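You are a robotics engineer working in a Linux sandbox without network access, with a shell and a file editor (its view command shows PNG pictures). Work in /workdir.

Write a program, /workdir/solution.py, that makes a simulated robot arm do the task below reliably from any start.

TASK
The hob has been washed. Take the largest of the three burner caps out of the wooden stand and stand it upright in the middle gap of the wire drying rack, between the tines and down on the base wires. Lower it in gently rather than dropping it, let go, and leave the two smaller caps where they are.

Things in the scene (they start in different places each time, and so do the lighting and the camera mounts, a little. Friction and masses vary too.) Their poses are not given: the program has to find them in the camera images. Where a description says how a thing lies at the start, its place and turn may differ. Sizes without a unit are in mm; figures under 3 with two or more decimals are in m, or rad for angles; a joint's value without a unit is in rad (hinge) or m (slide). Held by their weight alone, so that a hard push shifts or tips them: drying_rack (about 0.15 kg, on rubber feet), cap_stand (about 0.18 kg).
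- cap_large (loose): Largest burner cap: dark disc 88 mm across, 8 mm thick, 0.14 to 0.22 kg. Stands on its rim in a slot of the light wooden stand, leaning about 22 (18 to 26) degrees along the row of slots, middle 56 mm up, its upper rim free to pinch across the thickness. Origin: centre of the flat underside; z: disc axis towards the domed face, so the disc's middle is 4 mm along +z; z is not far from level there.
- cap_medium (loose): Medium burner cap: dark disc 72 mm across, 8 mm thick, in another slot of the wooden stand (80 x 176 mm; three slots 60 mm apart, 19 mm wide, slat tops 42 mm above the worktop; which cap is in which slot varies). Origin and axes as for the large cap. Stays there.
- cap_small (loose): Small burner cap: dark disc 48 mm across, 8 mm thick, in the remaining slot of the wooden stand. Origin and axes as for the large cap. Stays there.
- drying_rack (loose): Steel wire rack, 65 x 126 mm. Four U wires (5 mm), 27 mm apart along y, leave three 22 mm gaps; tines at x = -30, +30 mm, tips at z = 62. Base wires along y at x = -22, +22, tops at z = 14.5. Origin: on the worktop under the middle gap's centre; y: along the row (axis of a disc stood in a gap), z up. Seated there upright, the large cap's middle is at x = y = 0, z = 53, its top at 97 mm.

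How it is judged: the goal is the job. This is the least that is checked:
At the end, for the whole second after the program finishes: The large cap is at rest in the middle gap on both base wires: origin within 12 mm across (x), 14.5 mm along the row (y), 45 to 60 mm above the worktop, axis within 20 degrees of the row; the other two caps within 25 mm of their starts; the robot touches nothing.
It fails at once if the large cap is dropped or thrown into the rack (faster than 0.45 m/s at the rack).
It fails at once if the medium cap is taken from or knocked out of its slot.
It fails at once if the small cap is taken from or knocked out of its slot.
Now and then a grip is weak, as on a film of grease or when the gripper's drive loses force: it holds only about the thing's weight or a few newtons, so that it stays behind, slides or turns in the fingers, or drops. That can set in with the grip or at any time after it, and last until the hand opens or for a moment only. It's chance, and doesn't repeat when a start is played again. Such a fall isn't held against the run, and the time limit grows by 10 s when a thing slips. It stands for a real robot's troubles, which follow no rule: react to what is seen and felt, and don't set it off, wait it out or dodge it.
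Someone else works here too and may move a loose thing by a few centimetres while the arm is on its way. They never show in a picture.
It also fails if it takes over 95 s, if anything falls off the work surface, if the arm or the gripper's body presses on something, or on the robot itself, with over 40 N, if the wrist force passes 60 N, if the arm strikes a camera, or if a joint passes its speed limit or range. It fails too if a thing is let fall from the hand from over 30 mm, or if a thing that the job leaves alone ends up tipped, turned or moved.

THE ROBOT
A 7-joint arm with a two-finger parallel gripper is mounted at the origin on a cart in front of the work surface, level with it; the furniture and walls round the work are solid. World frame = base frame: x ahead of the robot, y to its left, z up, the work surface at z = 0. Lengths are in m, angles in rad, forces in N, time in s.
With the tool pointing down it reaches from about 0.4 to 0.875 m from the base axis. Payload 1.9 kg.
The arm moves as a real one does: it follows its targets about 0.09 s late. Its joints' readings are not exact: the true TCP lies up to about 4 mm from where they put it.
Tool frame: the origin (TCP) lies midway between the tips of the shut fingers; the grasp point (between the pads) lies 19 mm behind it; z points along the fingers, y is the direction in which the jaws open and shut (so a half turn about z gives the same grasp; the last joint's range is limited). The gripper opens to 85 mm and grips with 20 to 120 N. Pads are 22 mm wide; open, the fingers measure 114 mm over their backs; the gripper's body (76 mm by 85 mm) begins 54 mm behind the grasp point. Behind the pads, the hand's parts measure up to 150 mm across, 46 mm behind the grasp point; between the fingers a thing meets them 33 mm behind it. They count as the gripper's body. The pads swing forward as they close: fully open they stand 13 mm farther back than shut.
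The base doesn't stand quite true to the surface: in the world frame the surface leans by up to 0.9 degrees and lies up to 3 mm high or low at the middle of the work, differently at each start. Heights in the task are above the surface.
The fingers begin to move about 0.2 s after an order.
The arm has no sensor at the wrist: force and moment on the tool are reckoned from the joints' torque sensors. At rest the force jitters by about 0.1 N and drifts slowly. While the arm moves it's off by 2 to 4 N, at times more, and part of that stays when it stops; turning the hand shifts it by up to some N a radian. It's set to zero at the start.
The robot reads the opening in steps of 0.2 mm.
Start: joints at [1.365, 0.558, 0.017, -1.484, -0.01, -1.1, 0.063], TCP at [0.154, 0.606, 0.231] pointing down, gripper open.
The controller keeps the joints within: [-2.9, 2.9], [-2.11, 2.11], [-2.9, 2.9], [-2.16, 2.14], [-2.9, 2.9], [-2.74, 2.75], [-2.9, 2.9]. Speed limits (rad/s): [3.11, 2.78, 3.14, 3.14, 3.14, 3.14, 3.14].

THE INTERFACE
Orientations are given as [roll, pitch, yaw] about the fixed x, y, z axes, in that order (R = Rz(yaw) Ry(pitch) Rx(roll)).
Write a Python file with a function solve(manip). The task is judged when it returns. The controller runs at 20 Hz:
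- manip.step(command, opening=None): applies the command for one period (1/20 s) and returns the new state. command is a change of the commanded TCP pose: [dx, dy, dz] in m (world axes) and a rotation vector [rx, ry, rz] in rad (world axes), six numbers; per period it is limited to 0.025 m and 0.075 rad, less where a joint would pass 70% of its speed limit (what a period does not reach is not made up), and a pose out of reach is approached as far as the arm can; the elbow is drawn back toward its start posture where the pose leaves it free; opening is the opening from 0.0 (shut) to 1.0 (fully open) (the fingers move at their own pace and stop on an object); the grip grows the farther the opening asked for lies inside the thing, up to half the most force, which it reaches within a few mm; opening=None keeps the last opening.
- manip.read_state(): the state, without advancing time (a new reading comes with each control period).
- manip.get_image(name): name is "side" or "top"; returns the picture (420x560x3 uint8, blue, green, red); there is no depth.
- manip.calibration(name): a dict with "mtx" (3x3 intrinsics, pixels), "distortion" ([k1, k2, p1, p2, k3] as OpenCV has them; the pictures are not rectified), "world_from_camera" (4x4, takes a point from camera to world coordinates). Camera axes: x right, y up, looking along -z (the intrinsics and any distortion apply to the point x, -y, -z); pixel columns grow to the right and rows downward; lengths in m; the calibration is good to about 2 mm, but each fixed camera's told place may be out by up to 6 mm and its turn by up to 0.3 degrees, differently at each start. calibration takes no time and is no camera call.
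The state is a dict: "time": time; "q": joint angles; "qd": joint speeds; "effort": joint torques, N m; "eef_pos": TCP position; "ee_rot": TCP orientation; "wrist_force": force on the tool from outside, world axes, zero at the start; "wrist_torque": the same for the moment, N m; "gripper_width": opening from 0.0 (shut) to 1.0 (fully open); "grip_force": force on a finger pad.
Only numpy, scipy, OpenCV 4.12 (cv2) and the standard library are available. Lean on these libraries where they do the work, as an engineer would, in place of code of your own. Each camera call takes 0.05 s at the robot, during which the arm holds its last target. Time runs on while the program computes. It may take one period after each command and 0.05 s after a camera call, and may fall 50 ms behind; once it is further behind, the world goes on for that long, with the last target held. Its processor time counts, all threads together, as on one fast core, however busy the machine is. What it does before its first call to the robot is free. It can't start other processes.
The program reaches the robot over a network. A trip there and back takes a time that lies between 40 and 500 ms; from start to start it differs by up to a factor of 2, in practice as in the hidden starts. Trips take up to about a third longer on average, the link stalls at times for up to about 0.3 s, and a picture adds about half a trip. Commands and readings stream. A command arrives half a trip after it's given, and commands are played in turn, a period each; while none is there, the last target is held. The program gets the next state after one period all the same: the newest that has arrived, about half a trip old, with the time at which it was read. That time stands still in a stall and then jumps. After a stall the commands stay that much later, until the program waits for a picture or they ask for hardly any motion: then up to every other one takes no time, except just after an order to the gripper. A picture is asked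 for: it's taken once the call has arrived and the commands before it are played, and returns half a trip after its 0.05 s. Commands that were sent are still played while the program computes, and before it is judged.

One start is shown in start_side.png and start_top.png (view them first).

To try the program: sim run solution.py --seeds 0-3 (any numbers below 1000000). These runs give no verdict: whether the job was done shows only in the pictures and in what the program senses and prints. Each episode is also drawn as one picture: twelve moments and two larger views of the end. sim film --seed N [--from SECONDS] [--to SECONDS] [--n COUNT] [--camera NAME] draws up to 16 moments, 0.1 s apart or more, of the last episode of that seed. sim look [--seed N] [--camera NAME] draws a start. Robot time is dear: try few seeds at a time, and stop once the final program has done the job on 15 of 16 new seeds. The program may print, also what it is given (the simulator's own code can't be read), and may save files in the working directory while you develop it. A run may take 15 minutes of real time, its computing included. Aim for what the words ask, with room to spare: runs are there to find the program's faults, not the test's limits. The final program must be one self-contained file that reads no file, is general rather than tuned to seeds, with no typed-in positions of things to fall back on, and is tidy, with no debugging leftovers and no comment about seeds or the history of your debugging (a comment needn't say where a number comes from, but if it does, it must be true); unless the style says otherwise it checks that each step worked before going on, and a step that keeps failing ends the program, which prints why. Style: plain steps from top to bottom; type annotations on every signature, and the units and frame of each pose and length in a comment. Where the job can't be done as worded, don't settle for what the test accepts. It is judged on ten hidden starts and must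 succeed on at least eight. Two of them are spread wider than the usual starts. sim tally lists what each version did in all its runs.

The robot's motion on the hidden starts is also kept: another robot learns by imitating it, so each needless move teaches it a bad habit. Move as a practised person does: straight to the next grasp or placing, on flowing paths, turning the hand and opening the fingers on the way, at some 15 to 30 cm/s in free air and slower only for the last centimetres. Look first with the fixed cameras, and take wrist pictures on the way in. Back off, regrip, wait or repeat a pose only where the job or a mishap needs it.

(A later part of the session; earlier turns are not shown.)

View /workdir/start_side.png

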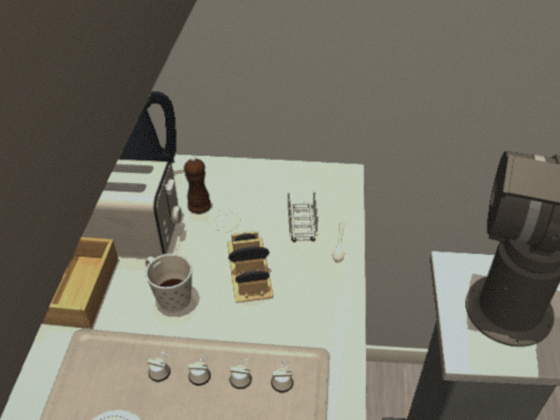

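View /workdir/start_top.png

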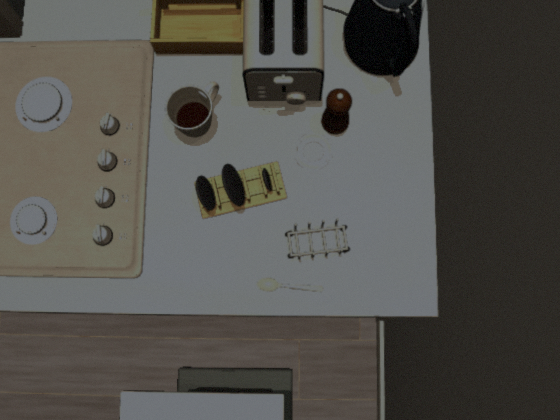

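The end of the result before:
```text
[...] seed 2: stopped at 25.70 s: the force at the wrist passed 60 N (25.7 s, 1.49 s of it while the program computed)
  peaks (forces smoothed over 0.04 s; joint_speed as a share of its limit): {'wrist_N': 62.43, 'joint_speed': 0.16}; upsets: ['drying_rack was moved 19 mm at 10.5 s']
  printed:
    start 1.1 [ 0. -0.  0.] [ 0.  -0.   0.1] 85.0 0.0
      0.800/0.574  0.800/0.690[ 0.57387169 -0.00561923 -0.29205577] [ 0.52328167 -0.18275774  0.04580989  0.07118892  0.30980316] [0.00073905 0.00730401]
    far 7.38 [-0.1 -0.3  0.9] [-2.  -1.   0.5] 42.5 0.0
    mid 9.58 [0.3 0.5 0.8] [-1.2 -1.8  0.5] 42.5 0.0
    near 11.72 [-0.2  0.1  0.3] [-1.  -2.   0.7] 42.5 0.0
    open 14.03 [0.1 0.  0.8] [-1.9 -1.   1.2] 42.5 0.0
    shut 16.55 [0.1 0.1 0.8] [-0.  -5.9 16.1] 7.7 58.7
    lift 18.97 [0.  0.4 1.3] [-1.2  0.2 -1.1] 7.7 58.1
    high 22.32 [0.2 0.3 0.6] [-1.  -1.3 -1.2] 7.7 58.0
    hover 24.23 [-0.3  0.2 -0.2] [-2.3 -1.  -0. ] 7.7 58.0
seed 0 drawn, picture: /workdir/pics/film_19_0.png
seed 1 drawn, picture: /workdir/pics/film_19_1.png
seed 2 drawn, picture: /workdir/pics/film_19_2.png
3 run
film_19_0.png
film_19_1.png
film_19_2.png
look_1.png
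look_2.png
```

```bash
cd /workdir; cat > show.py <<'E'
import pickle,glob,cv2,numpy as np,sys
f=sorted(glob.glob('data/e_*.pkl'))[int(sys.argv[1])]
L=pickle.load(open(f,'rb')); rows=[]
for k,sl in ((0,np.s_[80:280,140:380]),(1,np.s_[110:310,160:400])):
    t=[]
    for tag,im,s,p in L['pics']:
        if tag in('start','shut','up'): continue
        a=cv2.resize(cv2.convertScaleAbs(im[k][sl],alpha=1.4),None,fx=2,fy=2,interpolation=cv2.INTER_CUBIC); cv2.putText(a,tag,(5,25),0,.8,(0,0,255),2); t.append(a)
    rows+=[np.hstack(t[:4]),np.hstack(t[4:8])]
cv2.imwrite('z%s.png'%sys.argv[1],np.vstack(rows))
E
python3 show.py 0; python3 show.py 1
```

View /workdir/z0.png

View /workdir/z1.png

View /workdir/pics/film_19_0.png

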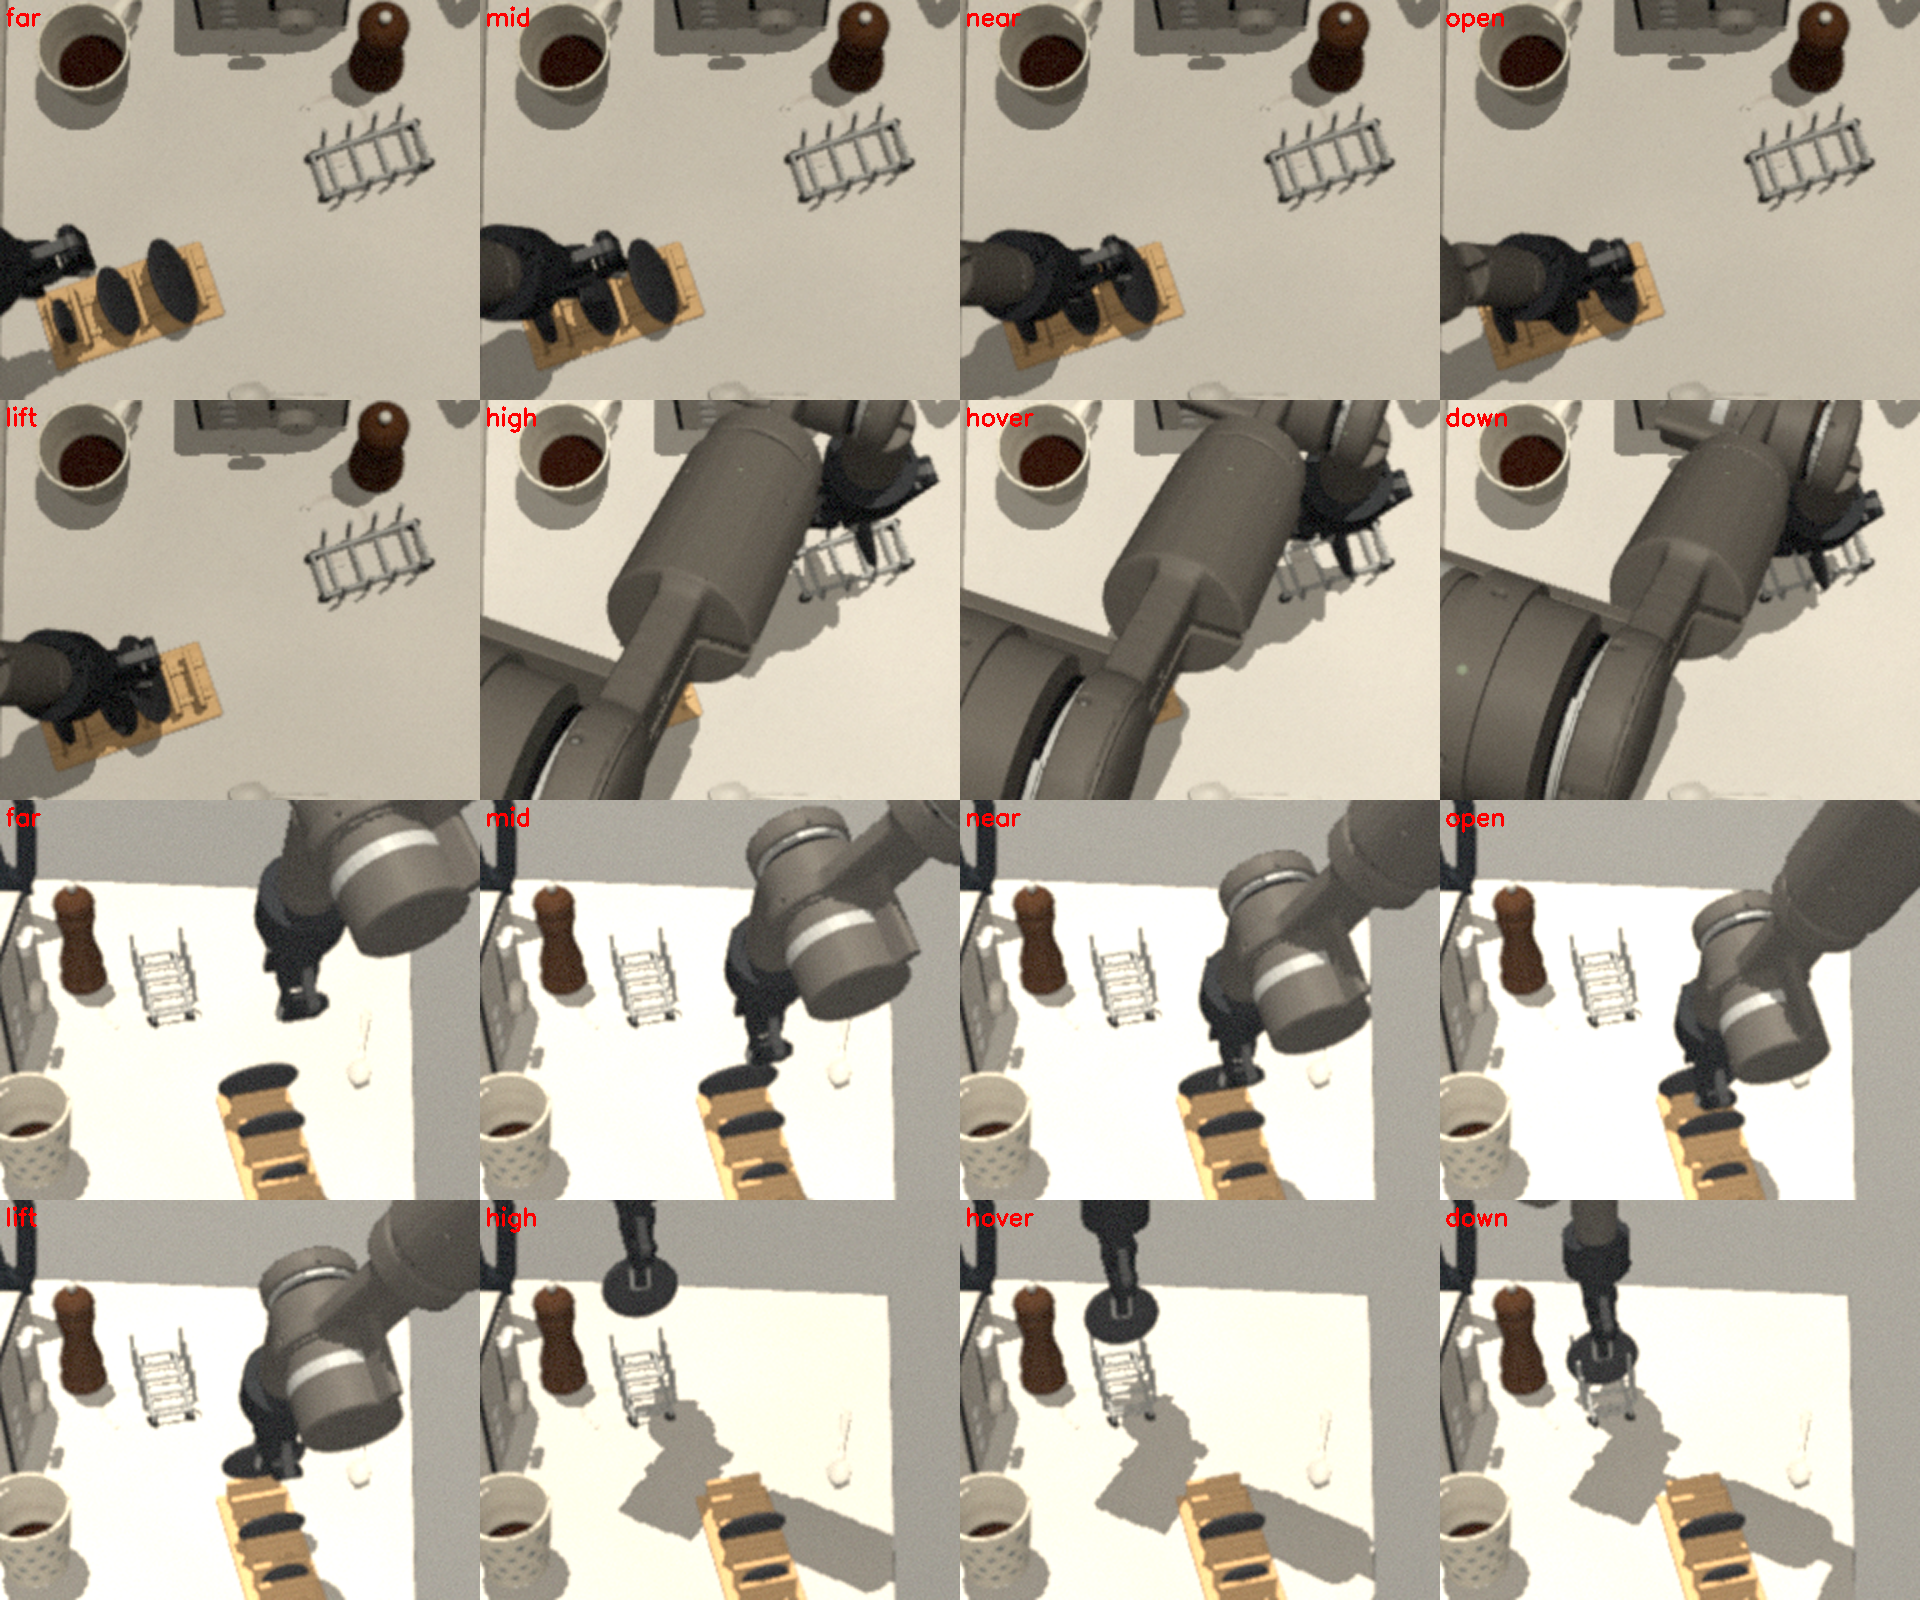

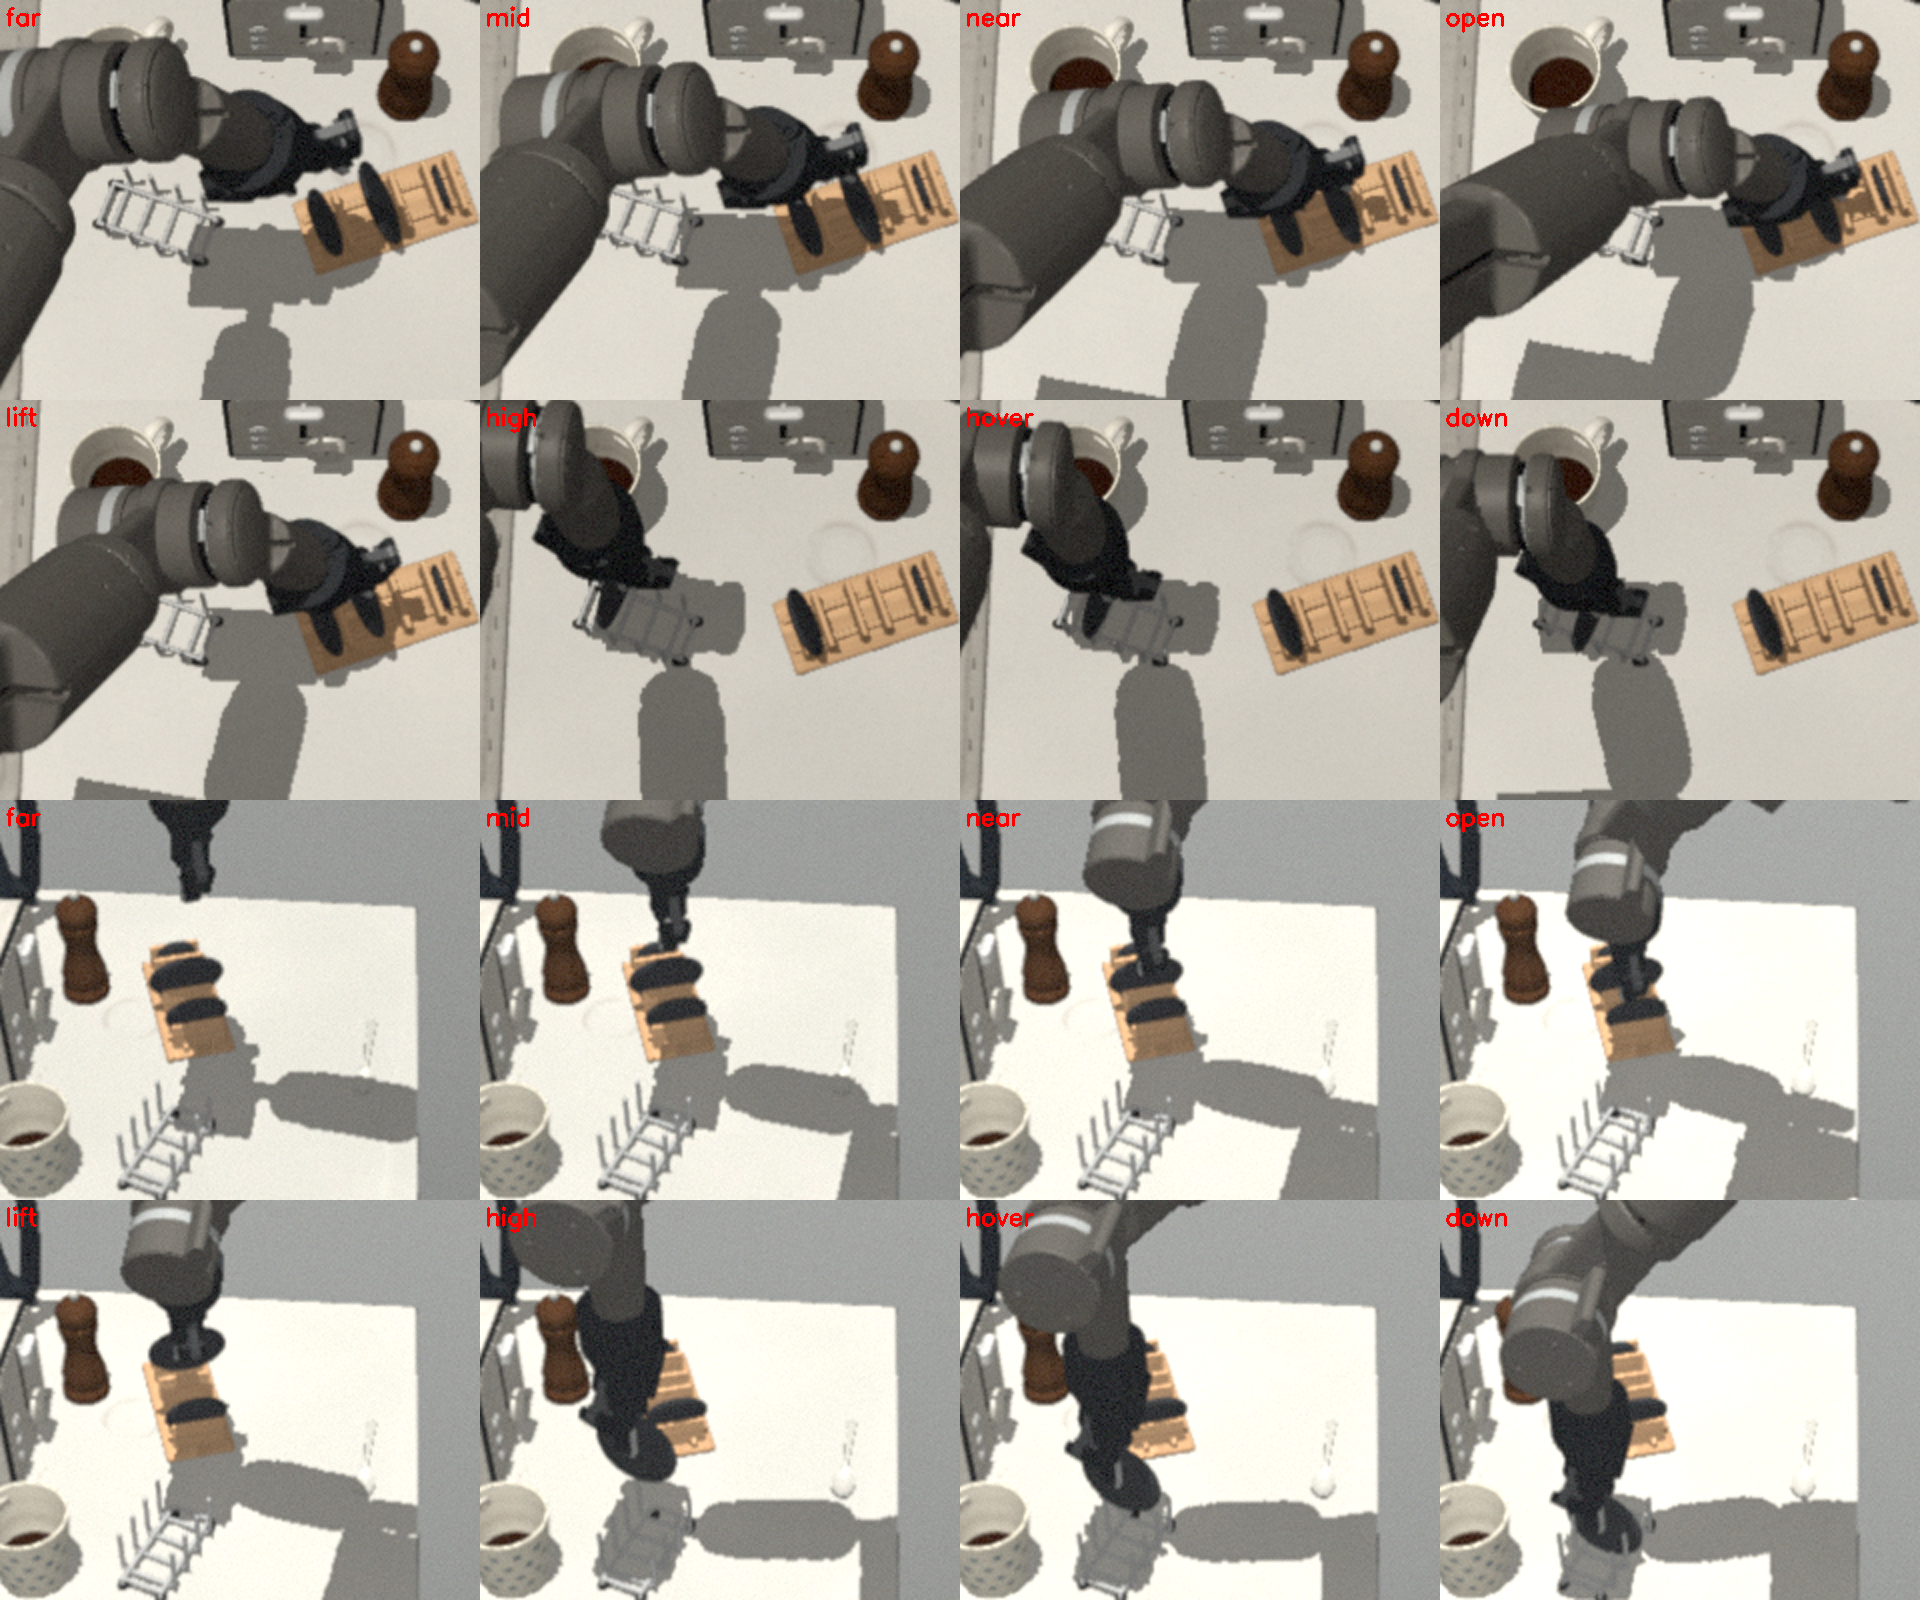

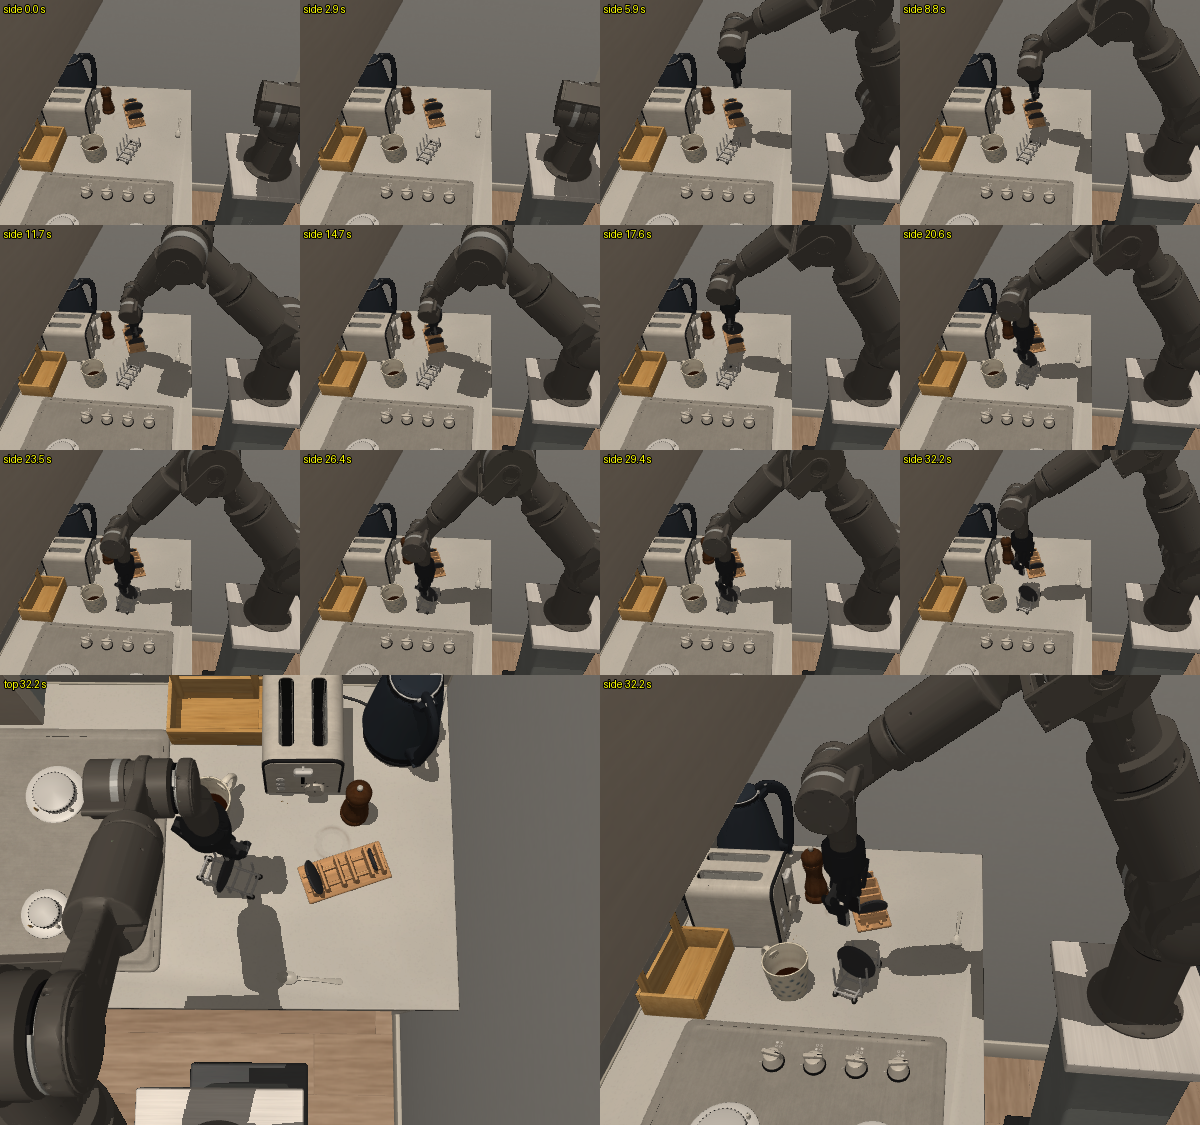

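```bash
cd /workdir; cat > lg.py <<'E'
import pickle,glob,numpy as np,sys
np.set_printoptions(precision=1,suppress=True,linewidth=200)
L=pickle.load(open(sorted(glob.glob('data/e_*.pkl'))[0],'rb'))
print([ (t,round(s['time'],1)) for t,_,s,_ in L['pics']])
for s,p,o in L['st']:
    if 11.5<s['time']<16 or s['time']>22.3: print('%.2f'%s['time'],p*1e3,s['eef_pos']*1e3,s['wrist_force'],o,'%.1f %.1f'%(s['gripper_width']*85,s['grip_force']))
E
python3 lg.py | awk 'NR<62 || NR%2==0'
```

```text
[('start', 1.0), ('far', 6.6), ('mid', 8.6), ('near', 10.6), ('open', 12.8), ('shut', 15.1), ('lift', 17.3), ('high', 20.4), ('hover', 22.2), ('down', 28.8), ('up', 31.8)]
11.54 [466.  -48.   59.3] [463.  -38.2  86.2] [-3.5  1.8  1.2] None 42.5 0.0
11.59 [466.1 -48.1  58.9] [463.4 -39.8  82.2] [-3.3  1.7  1.6] None 42.5 0.0
12.81 [466.1 -48.1  58.9] [465.8 -47.9  59.3] [-3.1  0.6  1.9] 0.0 42.5 0.0
12.86 [466.1 -48.1  58.9] [465.8 -47.9  59.3] [-3.2  0.6  1.9] 0.0 42.5 0.0
12.91 [466.1 -48.1  58.9] [465.8 -47.9  59.3] [-3.1  0.6  1.8] 0.0 42.5 0.0
12.94 [466.1 -48.1  58.9] [465.8 -47.9  59.3] [-3.1  0.5  1.8] 0.0 42.5 0.0
12.99 [466.1 -48.1  58.9] [465.8 -47.9  59.3] [-3.1  0.6  1.9] 0.0 42.5 0.0
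13.04 [466.1 -48.1  58.9] [465.8 -47.9  59.3] [-3.1  0.6  1.9] 0.0 42.5 0.0
13.09 [466.1 -48.1  58.9] [465.8 -47.9  59.3] [-3.   0.6  1.8] 0.0 42.5 0.0
13.16 [466.1 -48.1  58.9] [465.8 -47.9  59.3] [-3.2  0.5  1.8] 0.0 42.5 0.0
13.21 [466.1 -48.1  58.9] [465.8 -47.9  59.3] [-3.3  0.6  2.1] 0.0 42.5 0.0
13.25 [466.1 -48.1  58.9] [465.7 -47.8  59.2] [-2.9  1.1  2. ] 0.0 42.5 0.0
13.30 [466.1 -48.1  58.9] [465.5 -47.7  59.1] [-2.9  1.1  1.9] 0.0 42.5 0.0
13.35 [466.1 -48.1  58.9] [465.4 -47.6  59.1] [-2.6  1.   1.9] 0.0 36.7 0.0
13.40 [466.1 -48.1  58.9] [465.3 -47.5  59. ] [-2.6  0.6  2. ] 0.0 29.2 0.0
13.47 [466.1 -48.1  58.9] [465.2 -47.4  58.9] [-2.4  1.   2.2] 0.0 19.3 0.0
13.50 [466.1 -48.1  58.9] [465.1 -47.3  58.8] [-2.6  1.2  2.3] 0.0 14.4 0.0
13.53 [466.1 -48.1  58.9] [465.1 -47.8  59.1] [ 0.4 -3.9 14.9] 0.0 9.4 5.9
13.58 [466.1 -48.1  58.9] [465.  -48.6  59.5] [-1.4  3.6  4.5] 0.0 7.7 58.3
13.67 [466.1 -48.1  58.9] [464.8 -48.7  59.5] [-1.1  0.9  4.4] 0.0 7.7 58.3
13.69 [466.1 -48.1  58.9] [464.7 -48.6  59.6] [-1.1  0.5  3.5] 0.0 7.7 58.3
13.73 [466.1 -48.1  58.9] [464.6 -48.6  59.7] [-1.2  0.3  2.2] 0.0 7.7 58.3
13.78 [466.1 -48.1  58.9] [464.5 -48.5  59.8] [-1.1 -0.1  0.9] 0.0 7.7 58.3
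13.86 [466.1 -48.1  58.9] [464.4 -48.4  60. ] [-1.6  0.3 -0. ] 0.0 7.7 58.3
13.92 [466.1 -48.1  58.9] [464.3 -48.2  60.1] [-1.9  0.4 -0.7] 0.0 7.7 58.2
13.97 [466.1 -48.1  58.9] [464.2 -48.1  60.1] [-2.4  0.3  0. ] 0.0 7.7 58.3
15.19 [466.  -48.   59.3] [466.3 -47.6  59.8] [-4.6  1.7  1.6] None 7.7 58.6
15.25 [465.9 -47.6  60.5] [466.3 -47.6  59.8] [-4.5  1.8  1.5] None 7.7 58.6
15.30 [465.7 -46.9  62.3] [466.3 -47.6  59.8] [-4.6  1.7  1.5] None 7.7 58.6
15.36 [465.4 -46.1  64.8] [466.3 -47.6  59.8] [-4.5  1.7  1.5] None 7.7 58.6
15.41 [465.  -45.   67.7] [466.3 -47.6  59.8] [-4.5  1.7  1.5] None 7.7 58.6
15.45 [464.6 -43.8  71.1] [466.3 -47.6  59.8] [-4.5  1.6  1.5] None 7.7 58.6
15.50 [464.1 -42.5  74.7] [466.3 -47.6  59.8] [-4.5  1.6  1.5] None 7.7 58.6
15.53 [463.7 -41.1  78.7] [466.3 -47.6  59.8] [-4.4  1.8  1.5] None 7.7 58.6
15.61 [463.2 -39.7  82.8] [466.2 -47.8  60. ] [-3.8  2.  -0.8] None 7.7 58.4
15.62 [462.6 -38.2  87. ] [466.1 -47.9  60.1] [-3.7  2.  -1.1] None 7.7 58.4
15.68 [462.1 -36.7  91.2] [465.3 -47.9  60.4] [-3.5  1.4 -1.1] None 7.7 58.4
15.71 [461.6 -35.3  95.3] [464.6 -47.9  60.9] [-3.7  1.  -1.8] None 7.7 58.4
15.76 [461.1 -33.9  99.3] [463.8 -47.4  62.6] [-3.5  1.7 -2.1] None 7.7 58.3
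15.83 [460.7 -32.5 103. ] [464.  -45.9  66.4] [-3.9  0.8 -2.2] None 7.7 58.3
15.88 [460.3 -31.4 106.3] [463.9 -44.7  69.4] [-3.8  0.8 -1.9] None 7.7 58.3
15.93 [459.9 -30.3 109.3] [463.6 -43.3  73.1] [-4.   0.9 -1.3] None 7.7 58.3
15.98 [459.6 -29.5 111.7] [463.3 -41.8  77.3] [-4.   0.4 -1.9] None 7.7 58.3
22.35 [ 595.4 -246.5  119.4] [ 594.7 -245.8  119.4] [-2.3 -0.1 -0.3] None 7.7 58.3
22.40 [ 595.4 -246.5  118.7] [ 594.7 -245.8  119.4] [-2.4 -0.  -0.4] None 7.7 58.3
22.47 [ 595.4 -246.5  117.7] [ 594.8 -245.9  119.7] [-2.4 -0.1 -0.5] None 7.7 58.3
22.51 [ 595.4 -246.5  116.4] [ 594.9 -245.9  120. ] [-2.6 -0.1 -0.3] None 7.7 58.3
22.56 [ 595.4 -246.5  115. ] [ 595.  -245.9  120.3] [-2.7 -0.1 -0.3] None 7.7 58.3
22.60 [ 595.4 -246.5  113.4] [ 595.  -245.9  120.4] [-3.   0.5 -0.4] None 7.7 58.3
22.65 [ 595.4 -246.5  111.6] [ 595.1 -245.9  120.6] [-3.1  0.4 -0.6] None 7.7 58.3
22.70 [ 595.4 -246.5  109.6] [ 595.1 -246.   120.6] [-2.9  0.4 -0.6] None 7.7 58.3
22.70 [ 595.4 -246.5  107.6] [ 595.1 -246.   120.6] [-2.9  0.4 -0.6] None 7.7 58.3
22.75 [ 595.4 -246.5  105.4] [ 595.2 -246.1  120.6] [-3.2  0.5 -0.8] None 7.7 58.3
22.87 [ 595.4 -246.5  103.1] [ 595.9 -246.1  119.9] [-2.5  0.6 -0.5] None 7.7 58.3
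22.92 [ 595.4 -246.5  100.8] [ 595.8 -246.   119.4] [-2.7  1.  -0.4] None 7.7 58.3
22.97 [ 595.4 -246.5   98.4] [ 596.1 -246.1  118.9] [-3.   1.  -0.3] None 7.7 58.3
23.00 [ 595.4 -246.5   96. ] [ 596.3 -246.3  118.6] [-3.7  0.9  0.4] None 7.7 58.3
23.05 [ 595.4 -246.5   93.6] [ 596.5 -246.5  117.5] [-3.7  1.5  0.2] None 7.7 58.3
23.12 [ 595.4 -246.5   91.2] [ 596.5 -246.5  114.6] [-3.3  0.  -0.1] None 7.7 58.3
23.17 [ 595.4 -246.5   88.9] [ 596.3 -246.4  111.9] [-3.2  0.2 -0.7] None 7.7 58.3
23.21 [ 595.4 -246.5   86.6] [ 596.1 -246.3  109.4] [-2.1  0.4 -0.7] None 7.7 58.3
23.29 [ 595.4 -246.5   82.4] [ 595.5 -246.1  104.9] [-2.7  0.2 -0.4] None 7.7 58.3
23.41 [ 595.4 -246.5   78.6] [ 595.7 -246.3  100.4] [-2.5 -0.1 -0.7] None 7.7 58.3
23.52 [ 595.4 -246.5   75.6] [ 595.7 -246.2   95.3] [-2.7  0.5 -0.8] None 7.7 58.3
23.61 [ 595.4 -246.5   73.3] [ 595.6 -246.1   90.6] [-2.8  0.5 -0.8] None 7.7 58.3
23.68 [ 595.4 -246.5   72.2] [ 595.5 -246.1   87.1] [-2.2  0.2 -1.3] None 7.7 58.3
23.80 [ 595.4 -246.5   72. ] [ 595.5 -246.1   82.2] [-2.6 -0.3 -1.1] None 7.7 58.3
23.88 [ 595.4 -246.5   72. ] [ 595.5 -246.1   79.1] [-2.8 -0.  -1.1] None 7.7 58.3
23.99 [ 595.4 -246.5   72. ] [ 595.5 -246.1   75.9] [-3.   1.1 -1.1] None 7.7 58.3
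24.12 [ 595.4 -246.5   72. ] [ 595.5 -246.1   73.5] [-3.1 -0.1 -1.4] None 7.7 58.3
24.21 [ 595.4 -246.5   71.7] [ 595.5 -246.1   72.8] [-3.5  0.2 -0.9] None 7.7 58.3
24.31 [ 595.4 -246.5   71.1] [ 595.5 -246.1   72.7] [-3.6  0.2 -0.6] None 7.7 58.3
24.41 [ 595.4 -246.5   70.5] [ 595.5 -246.1   72.6] [-3.7  0.4 -0.9] None 7.7 58.3
24.49 [ 595.4 -246.5   69.9] [ 595.4 -246.1   72.4] [-3.6  0.5 -0.9] None 7.7 58.3
24.61 [ 595.4 -246.5   69.3] [ 595.4 -246.1   72.3] [-3.3  0.4 -0.7] None 7.7 58.3
24.69 [ 595.4 -246.5   68.7] [ 595.5 -246.1   72.1] [-3.4  0.6 -0.7] None 7.7 58.3
24.79 [ 595.4 -246.5   68.1] [ 595.6 -246.1   71.9] [-3.5  0.6 -0.6] None 7.7 58.3
24.92 [ 595.4 -246.5   67.5] [ 595.7 -246.2   71.6] [-3.4  0.4 -0.6] None 7.7 58.3
25.01 [ 595.4 -246.5   66.9] [ 595.9 -246.2   71.5] [-3.   0.3 -0.7] None 7.7 58.3
25.09 [ 595.4 -246.5   66.3] [ 595.9 -246.3   71.1] [-2.7  0.4 -0.6] None 7.7 58.3
25.16 [ 595.4 -246.5   65.7] [ 595.8 -246.2   70.4] [-2.8  0.6 -0.4] None 7.7 58.3
25.31 [ 595.4 -246.5   65.1] [ 595.6 -246.1   68.9] [-2.6  0.8 -0. ] None 7.7 58.3
25.38 [ 595.4 -246.5   64.5] [ 595.6 -246.1   68.4] [-3.   0.7 -0.6] None 7.7 58.3
25.44 [ 595.4 -246.5   63.9] [ 595.6 -246.1   68. ] [-2.9  0.7 -0.3] None 7.7 58.3
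25.60 [ 595.4 -246.5   63.3] [ 595.6 -246.1   67.1] [-2.7  0.7 -0.5] None 7.7 58.3
25.71 [ 595.4 -246.5   62.7] [ 595.6 -246.1   66.4] [-2.1  1.  -0.7] None 7.7 58.3
25.81 [ 595.4 -246.5   62.1] [ 595.6 -246.1   65.8] [-2.5  0.9 -0.6] None 7.7 58.3
25.90 [ 595.4 -246.5   61.5] [ 595.6 -246.1   65.3] [-2.9  1.1 -0.8] None 7.7 58.3
25.99 [ 595.4 -246.5   60.9] [ 595.6 -246.1   64.7] [-2.2  0.5 -0.6] None 7.7 58.3
26.11 [ 595.4 -246.5   60.3] [ 595.6 -246.1   64. ] [-2.5 -0.1 -1.1] None 7.7 58.3
26.22 [ 595.4 -246.5   59.7] [ 595.6 -246.1   63.4] [-2.7  0.6 -1.2] None 7.7 58.3
26.27 [ 595.4 -246.5   59.1] [ 595.6 -246.1   63.1] [-2.6  0.3 -1.1] None 7.7 58.3
26.38 [ 595.4 -246.5   58.5] [ 595.6 -246.1   62.4] [-2.6  0.3 -1.3] None 7.7 58.3
26.52 [ 595.4 -246.5   57.9] [ 595.6 -246.1   61.6] [-2.6 -0.2 -1.4] None 7.7 58.3
26.60 [ 595.4 -246.5   57.3] [ 595.6 -246.1   61.1] [-2.7 -0.  -1.2] None 7.7 58.3
26.70 [ 595.4 -246.5   56.7] [ 595.6 -246.1   60.5] [-2.8 -0.1 -0.8] None 7.7 58.3
26.79 [ 595.4 -246.5   56.1] [ 595.6 -246.2   60. ] [-2.8 -0.4 -0.7] None 7.7 58.3
26.80 [ 595.4 -246.5   55.5] [ 595.6 -246.1   60. ] [-2.8 -0.6 -0.6] None 7.7 58.3
27.01 [ 595.4 -246.5   54.9] [ 595.6 -246.1   58.7] [-3.  -0.1 -1.5] None 7.7 58.3
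27.06 [ 595.4 -246.5   54.3] [ 595.6 -246.1   58.4] [-2.8 -0.1 -0.9] None 7.7 58.3
27.20 [ 595.4 -246.5   53.7] [ 595.7 -246.2   57.8] [-2.4 -0.4  0.5] None 7.7 58.4
27.27 [ 595.4 -246.5   53.1] [ 595.9 -246.2   57.6] [-2.   0.1  1.5] None 7.7 58.5
27.39 [ 595.4 -246.5   52.5] [ 596.3 -246.2   57.2] [-1.6  1.   5.3] None 7.7 59.2
27.51 [ 595.4 -246.5   52.5] [ 596.8 -246.3   56.9] [-0.7  1.1  8.9] None 7.7 59.7
27.62 [ 595.4 -246.5   52.5] [ 597.2 -246.3   56.5] [-0.2  1.5 11.7] None 7.7 60.2
28.91 [ 595.4 -246.5   52.5] [ 597.6 -246.4   56.1] [-3.3  4.7 28.6] 0.4 7.7 63.0
29.02 [ 595.4 -246.5   52.5] [ 597.6 -246.4   56.1] [-3.3  4.8 28.6] 0.4 7.7 63.0
29.12 [ 595.4 -246.5   52.5] [ 597.6 -246.4   56.1] [-3.2  4.8 28.6] 0.4 7.7 63.0
29.22 [ 595.4 -246.5   52.5] [ 597.6 -246.4   56.1] [-3.2  4.8 28.6] 0.4 7.7 63.0
29.28 [ 595.4 -246.5   52.5] [ 597.6 -246.4   56.1] [-3.2  4.8 28.6] 0.4 7.7 63.0
29.41 [ 595.4 -246.5   52.5] [ 596.9 -246.3   55. ] [-2.7  0.4  0.6] 0.4 14.8 0.0
29.52 [ 595.4 -246.5   52.5] [ 595.1 -246.3   53.2] [-2.5  0.5  1.4] 0.4 32.2 0.0
29.61 [ 595.4 -246.5   52.5] [ 595.  -246.3   53. ] [-2.3  0.4  1.2] 0.4 34.1 0.0
29.69 [ 595.4 -246.5   56.1] [ 595.3 -245.7   52.9] [-2.4  0.3  1. ] None 34.1 0.0
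29.78 [ 595.4 -246.5   65.8] [ 595.3 -246.    53. ] [-2.9 -0.   0.6] None 34.1 0.0
29.86 [ 595.4 -246.5   80. ] [ 595.3 -246.    52.9] [-2.8  0.   0.6] None 34.1 0.0
29.95 [ 595.4 -246.5   97.4] [ 595.3 -246.    53. ] [-2.8  0.1  0.5] None 34.1 0.0
30.11 [ 595.4 -246.5  116.3] [ 595.3 -246.    53. ] [-3.  -0.   0.6] None 34.1 0.0
30.21 [ 595.4 -246.5  135.1] [ 592.9 -245.2   56.3] [-1.9  1.  -2.4] None 34.1 0.0
30.31 [ 595.4 -246.5  152.5] [ 589.9 -244.1   68.1] [-4.5  0.7 -2. ] None 34.1 0.0
30.42 [ 595.4 -246.5  166.7] [ 591.7 -244.7   88.8] [-1.6  0.4 -0.8] None 34.1 0.0
30.51 [ 595.4 -246.5  176.4] [ 592.8 -245.1  107.2] [-2.7  0.2 -0.5] None 34.1 0.0
30.61 [ 595.4 -246.5  180. ] [ 592.9 -245.   125.2] [-2.6  0.5 -0.7] None 34.1 0.0
```

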